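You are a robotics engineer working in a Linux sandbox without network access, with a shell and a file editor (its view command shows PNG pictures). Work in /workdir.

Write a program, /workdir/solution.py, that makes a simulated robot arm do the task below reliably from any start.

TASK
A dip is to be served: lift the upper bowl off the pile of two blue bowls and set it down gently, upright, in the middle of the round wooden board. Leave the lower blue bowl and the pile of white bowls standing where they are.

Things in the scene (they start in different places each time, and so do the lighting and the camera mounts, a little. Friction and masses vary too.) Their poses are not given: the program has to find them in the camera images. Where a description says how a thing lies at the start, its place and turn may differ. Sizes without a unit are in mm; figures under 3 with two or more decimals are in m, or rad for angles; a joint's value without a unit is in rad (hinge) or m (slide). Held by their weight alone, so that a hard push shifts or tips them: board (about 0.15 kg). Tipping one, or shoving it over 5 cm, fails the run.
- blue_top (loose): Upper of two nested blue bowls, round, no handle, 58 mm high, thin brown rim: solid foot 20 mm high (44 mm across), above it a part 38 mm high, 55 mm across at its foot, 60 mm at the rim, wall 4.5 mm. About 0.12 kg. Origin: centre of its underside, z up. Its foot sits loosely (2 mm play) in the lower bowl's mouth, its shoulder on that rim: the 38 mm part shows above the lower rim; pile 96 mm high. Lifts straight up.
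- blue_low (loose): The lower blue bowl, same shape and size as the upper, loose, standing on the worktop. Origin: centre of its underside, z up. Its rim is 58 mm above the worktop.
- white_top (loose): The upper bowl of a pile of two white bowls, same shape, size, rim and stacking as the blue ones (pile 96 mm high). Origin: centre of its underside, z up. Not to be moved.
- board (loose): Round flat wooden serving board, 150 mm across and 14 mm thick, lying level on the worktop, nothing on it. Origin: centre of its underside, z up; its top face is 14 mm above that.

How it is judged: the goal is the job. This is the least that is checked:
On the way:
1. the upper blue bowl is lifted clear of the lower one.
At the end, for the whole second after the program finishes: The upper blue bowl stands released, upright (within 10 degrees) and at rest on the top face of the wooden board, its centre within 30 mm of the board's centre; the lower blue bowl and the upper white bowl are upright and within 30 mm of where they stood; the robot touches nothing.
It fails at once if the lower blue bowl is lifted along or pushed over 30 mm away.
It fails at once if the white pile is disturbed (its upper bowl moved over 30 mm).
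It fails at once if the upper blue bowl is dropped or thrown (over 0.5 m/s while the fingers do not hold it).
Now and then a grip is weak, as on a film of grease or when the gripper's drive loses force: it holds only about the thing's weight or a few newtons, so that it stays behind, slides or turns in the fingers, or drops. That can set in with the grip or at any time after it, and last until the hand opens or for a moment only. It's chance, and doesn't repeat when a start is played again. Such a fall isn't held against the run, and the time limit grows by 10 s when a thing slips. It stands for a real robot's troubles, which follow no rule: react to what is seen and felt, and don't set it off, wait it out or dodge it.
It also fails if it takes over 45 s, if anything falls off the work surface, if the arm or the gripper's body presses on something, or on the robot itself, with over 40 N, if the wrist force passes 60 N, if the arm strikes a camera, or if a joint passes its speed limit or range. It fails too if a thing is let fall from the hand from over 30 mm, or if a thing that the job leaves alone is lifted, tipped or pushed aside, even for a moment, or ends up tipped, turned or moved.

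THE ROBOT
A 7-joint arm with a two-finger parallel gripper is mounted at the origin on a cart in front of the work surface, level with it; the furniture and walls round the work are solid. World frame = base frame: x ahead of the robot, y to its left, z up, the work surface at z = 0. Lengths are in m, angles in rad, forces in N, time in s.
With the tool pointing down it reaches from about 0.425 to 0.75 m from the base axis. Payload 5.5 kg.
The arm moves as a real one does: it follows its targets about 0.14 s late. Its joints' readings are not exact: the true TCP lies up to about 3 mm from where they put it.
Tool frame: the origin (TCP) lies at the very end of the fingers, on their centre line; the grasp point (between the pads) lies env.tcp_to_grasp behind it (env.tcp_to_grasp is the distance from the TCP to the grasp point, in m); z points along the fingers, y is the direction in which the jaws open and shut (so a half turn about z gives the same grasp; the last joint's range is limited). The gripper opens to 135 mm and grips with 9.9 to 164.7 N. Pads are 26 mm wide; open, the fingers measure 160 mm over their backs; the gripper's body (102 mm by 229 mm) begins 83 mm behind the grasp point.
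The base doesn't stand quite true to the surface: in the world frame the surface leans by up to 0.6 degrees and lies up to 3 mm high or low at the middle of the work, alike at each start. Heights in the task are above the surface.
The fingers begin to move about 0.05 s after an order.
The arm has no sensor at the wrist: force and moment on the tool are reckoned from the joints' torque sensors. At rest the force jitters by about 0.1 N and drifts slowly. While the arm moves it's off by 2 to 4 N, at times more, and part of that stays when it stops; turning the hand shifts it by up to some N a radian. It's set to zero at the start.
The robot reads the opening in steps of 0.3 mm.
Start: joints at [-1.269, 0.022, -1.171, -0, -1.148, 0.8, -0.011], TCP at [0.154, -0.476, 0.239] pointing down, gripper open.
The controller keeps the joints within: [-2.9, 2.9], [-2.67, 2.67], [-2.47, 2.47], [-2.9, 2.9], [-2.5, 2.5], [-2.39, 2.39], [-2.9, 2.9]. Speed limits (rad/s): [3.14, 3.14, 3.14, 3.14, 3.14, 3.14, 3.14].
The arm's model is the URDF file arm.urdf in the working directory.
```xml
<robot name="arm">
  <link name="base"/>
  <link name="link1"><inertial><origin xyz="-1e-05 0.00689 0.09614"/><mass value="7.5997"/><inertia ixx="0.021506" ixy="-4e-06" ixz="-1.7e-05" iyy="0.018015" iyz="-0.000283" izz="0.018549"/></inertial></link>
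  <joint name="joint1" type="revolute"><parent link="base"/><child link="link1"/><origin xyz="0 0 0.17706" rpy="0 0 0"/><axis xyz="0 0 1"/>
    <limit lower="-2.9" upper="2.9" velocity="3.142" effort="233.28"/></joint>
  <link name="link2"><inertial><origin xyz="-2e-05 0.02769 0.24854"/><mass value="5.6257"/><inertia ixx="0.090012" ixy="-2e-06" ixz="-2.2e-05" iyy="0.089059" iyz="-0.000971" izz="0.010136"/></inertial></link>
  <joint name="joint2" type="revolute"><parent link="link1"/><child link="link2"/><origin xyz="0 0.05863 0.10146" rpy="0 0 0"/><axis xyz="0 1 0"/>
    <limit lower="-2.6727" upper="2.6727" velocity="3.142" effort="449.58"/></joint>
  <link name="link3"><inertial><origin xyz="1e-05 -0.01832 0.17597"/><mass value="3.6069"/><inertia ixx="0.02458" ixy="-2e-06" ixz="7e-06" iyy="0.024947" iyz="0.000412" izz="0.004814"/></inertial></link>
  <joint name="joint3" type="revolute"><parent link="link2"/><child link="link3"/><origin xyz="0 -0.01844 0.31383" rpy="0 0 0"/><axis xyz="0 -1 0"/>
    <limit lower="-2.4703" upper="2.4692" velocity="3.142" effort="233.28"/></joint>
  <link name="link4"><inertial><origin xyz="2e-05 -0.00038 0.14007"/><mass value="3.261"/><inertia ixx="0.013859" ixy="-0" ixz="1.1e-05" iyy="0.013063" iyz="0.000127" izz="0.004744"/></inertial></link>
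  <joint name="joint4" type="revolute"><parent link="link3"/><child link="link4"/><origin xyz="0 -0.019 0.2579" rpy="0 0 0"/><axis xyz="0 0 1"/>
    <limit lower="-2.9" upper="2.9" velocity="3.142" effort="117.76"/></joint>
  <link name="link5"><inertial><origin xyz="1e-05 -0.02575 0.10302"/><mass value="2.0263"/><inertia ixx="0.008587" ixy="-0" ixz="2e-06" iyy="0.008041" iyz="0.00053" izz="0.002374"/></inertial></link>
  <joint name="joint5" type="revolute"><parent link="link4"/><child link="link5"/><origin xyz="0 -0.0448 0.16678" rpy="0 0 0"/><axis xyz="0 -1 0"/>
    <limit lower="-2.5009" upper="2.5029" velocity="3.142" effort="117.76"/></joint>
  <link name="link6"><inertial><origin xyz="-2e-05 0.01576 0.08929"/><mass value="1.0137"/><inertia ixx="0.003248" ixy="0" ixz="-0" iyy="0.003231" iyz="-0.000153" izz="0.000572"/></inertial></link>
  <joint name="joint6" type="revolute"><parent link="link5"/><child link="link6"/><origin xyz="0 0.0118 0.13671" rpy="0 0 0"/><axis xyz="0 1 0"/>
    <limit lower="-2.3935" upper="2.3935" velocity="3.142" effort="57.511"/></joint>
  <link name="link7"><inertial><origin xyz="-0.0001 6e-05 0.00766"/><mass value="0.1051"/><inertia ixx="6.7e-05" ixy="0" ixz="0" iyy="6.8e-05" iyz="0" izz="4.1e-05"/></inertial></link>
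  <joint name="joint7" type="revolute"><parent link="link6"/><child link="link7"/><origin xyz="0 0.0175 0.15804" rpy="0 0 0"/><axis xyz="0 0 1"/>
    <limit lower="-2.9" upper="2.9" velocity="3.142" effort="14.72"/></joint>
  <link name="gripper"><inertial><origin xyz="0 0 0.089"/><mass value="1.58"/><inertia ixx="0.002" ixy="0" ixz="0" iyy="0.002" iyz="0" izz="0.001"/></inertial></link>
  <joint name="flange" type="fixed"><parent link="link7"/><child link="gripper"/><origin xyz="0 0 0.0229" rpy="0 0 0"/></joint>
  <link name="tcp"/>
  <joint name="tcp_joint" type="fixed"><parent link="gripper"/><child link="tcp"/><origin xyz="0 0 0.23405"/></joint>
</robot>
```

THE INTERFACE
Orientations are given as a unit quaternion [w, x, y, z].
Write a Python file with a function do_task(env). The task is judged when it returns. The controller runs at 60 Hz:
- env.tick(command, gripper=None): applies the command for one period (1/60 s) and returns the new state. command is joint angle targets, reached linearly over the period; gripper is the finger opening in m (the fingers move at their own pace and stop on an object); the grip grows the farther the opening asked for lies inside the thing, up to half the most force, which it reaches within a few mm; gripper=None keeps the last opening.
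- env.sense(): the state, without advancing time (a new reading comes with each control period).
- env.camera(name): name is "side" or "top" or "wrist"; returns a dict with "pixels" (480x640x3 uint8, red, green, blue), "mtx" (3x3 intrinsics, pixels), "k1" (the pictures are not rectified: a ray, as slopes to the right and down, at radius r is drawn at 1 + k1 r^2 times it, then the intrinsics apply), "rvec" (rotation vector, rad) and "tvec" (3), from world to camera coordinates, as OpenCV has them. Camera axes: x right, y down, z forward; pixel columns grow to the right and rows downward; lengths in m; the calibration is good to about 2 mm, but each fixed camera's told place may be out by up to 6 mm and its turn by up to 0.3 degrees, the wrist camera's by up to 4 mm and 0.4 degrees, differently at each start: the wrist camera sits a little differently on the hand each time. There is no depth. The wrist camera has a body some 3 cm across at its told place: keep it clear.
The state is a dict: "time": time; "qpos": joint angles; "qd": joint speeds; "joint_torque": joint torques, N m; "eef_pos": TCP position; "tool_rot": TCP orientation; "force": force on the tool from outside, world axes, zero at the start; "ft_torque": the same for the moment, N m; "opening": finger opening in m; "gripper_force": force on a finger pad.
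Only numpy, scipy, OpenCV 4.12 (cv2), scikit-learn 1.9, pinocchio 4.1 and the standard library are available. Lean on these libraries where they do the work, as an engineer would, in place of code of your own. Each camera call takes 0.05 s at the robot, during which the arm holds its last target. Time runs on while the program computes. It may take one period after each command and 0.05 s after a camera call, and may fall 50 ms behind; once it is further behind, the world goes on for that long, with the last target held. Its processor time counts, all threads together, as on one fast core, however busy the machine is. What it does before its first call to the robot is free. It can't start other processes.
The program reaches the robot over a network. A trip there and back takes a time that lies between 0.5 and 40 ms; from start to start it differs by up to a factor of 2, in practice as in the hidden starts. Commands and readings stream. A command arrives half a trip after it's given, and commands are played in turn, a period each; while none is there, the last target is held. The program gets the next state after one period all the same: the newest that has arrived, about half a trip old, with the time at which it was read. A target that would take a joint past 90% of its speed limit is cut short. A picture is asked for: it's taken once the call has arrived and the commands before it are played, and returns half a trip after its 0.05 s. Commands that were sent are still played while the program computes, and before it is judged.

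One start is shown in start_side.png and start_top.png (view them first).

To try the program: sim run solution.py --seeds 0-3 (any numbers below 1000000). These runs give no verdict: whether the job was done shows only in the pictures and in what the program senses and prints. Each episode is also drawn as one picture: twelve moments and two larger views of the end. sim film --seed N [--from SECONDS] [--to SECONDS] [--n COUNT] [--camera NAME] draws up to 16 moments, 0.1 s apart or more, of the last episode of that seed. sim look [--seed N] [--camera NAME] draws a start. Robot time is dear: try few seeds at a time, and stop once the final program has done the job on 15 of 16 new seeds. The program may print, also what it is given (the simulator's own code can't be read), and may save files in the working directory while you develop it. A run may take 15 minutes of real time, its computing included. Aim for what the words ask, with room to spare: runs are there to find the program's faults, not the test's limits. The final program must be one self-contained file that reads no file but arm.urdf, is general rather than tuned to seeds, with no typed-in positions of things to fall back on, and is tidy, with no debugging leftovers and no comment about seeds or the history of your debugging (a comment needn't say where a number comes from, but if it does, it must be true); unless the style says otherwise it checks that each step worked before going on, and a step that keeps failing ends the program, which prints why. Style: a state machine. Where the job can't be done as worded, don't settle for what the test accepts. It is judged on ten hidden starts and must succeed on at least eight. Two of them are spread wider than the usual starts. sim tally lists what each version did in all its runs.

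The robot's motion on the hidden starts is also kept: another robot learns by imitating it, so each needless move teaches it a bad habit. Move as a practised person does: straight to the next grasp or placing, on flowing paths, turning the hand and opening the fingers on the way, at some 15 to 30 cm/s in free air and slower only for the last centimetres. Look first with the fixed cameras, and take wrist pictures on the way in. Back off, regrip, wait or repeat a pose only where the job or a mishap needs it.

View /workdir/start_side.png

View /workdir/start_top.png

```bash
cd /workdir; ls -la; sim --help; sim run --help; sim look --help; sim film --help; nproc; python -V
```

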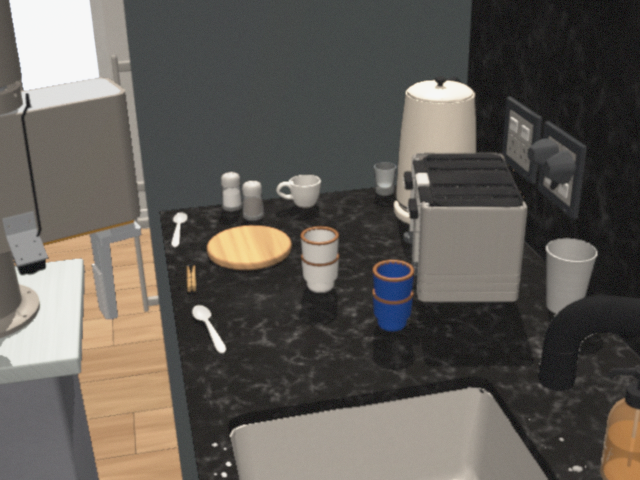

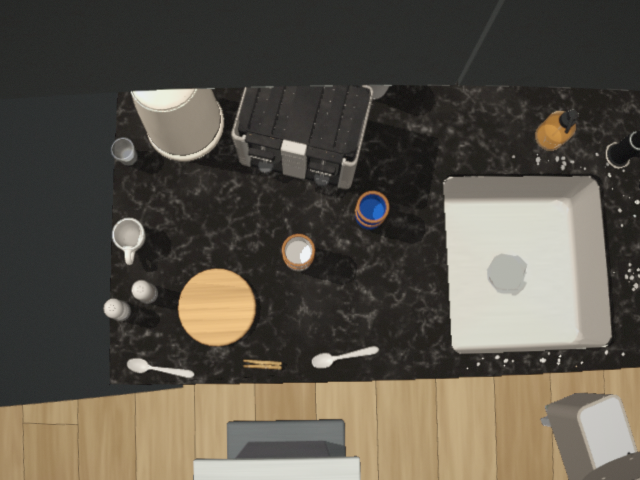

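```text
total 864
drwxr-xr-x  3 agent agent   4096 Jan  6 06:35 .
drwxr-xr-x 23 root  root    4096 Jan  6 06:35 ..
-rw-r--r--  1 agent agent   3487 Jan  1  1970 arm.urdf
drwxr-xr-x  2 agent agent   4096 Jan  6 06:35 pics
-rw-r--r--  1 agent agent 470612 Jan  1  1970 start_side.png
-rw-r--r--  1 agent agent 395211 Jan  1  1970 start_top.png
usage: sim [-h] {run,look,film,tally} ...

positional arguments:
  {run,look,film,tally}

options:
  -h, --help            show this help message and exit
usage: sim run [-h] [--seeds SEEDS] [--film] program

positional arguments:
  program

options:
  -h, --help     show this help message and exit
  --seeds SEEDS
  --film
usage: sim look [-h] [--seed SEED] [--camera CAMERA]

options:
  -h, --help       show this help message and exit
  --seed SEED
  --camera CAMERA
usage: sim film [-h] [--seed SEED] [--from START] [--to STOP] [--n N]
                [--camera CAMERA]

options:
  -h, --help       show this help message and exit
  --seed SEED
  --from START
  --to STOP
  --n N
  --camera CAMERA
4
Python 3.13.15
```

```bash
cd /workdir; for s in 0 1 2 3 4 5 6 7; do sim look --seed $s; done; sim look --seed 0 --camera wrist; ls -la pics
```

```text
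picture: /workdir/pics/look_1.png
picture: /workdir/pics/look_2.png
picture: /workdir/pics/look_3.png
picture: /workdir/pics/look_4.png
picture: /workdir/pics/look_5.png
picture: /workdir/pics/look_6.png
picture: /workdir/pics/look_7.png
picture: /workdir/pics/look_8.png
picture: /workdir/pics/look_9.png
total 3916
drwxr-xr-x 2 agent agent   4096 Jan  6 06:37 .
drwxr-xr-x 3 agent agent   4096 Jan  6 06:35 ..
-rw-r--r-- 1 agent agent 452107 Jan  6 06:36 look_1.png
-rw-r--r-- 1 agent agent 459618 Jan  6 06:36 look_2.png
-rw-r--r-- 1 agent agent 465419 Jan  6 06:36 look_3.png
-rw-r--r-- 1 agent agent 459521 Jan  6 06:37 look_4.png
-rw-r--r-- 1 agent agent 461233 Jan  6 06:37 look_5.png
-rw-r--r-- 1 agent agent 476742 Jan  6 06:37 look_6.png
-rw-r--r-- 1 agent agent 470054 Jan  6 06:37 look_7.png
-rw-r--r-- 1 agent agent 453438 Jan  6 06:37 look_8.png
-rw-r--r-- 1 agent agent 285624 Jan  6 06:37 look_9.png
```

```bash
cd /workdir; for s in 0 1 2 3 4 5 6 7; do sim look --seed $s --camera top; done; python -c "
import cv2,numpy as np
for n,r in (('a',range(1,10)),('b',range(10,18))):
    im=[cv2.imread(f'pics/look_{i}.png') for i in r]
    print([i.shape for i in im])
    while len(im)<9: im.append(im[0]*0)
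    cv2.imwrite(f'/tmp/{n}.png',np.vstack([np.hstack(im[i:i+3]) for i in (0,3,6)]))
"
```

View /tmp/a.png

View /tmp/b.png

```text
picture: /workdir/pics/look_10.png
picture: /workdir/pics/look_11.png
picture: /workdir/pics/look_12.png
picture: /workdir/pics/look_13.png
picture: /workdir/pics/look_14.png
picture: /workdir/pics/look_15.png
picture: /workdir/pics/look_16.png
picture: /workdir/pics/look_17.png
[(480, 640, 3), (480, 640, 3), (480, 640, 3), (480, 640, 3), (480, 640, 3), (480, 640, 3), (480, 640, 3), (480, 640, 3), (480, 640, 3)]
[(480, 640, 3), (480, 640, 3), (480, 640, 3), (480, 640, 3), (480, 640, 3), (480, 640, 3), (480, 640, 3), (480, 640, 3)]
```

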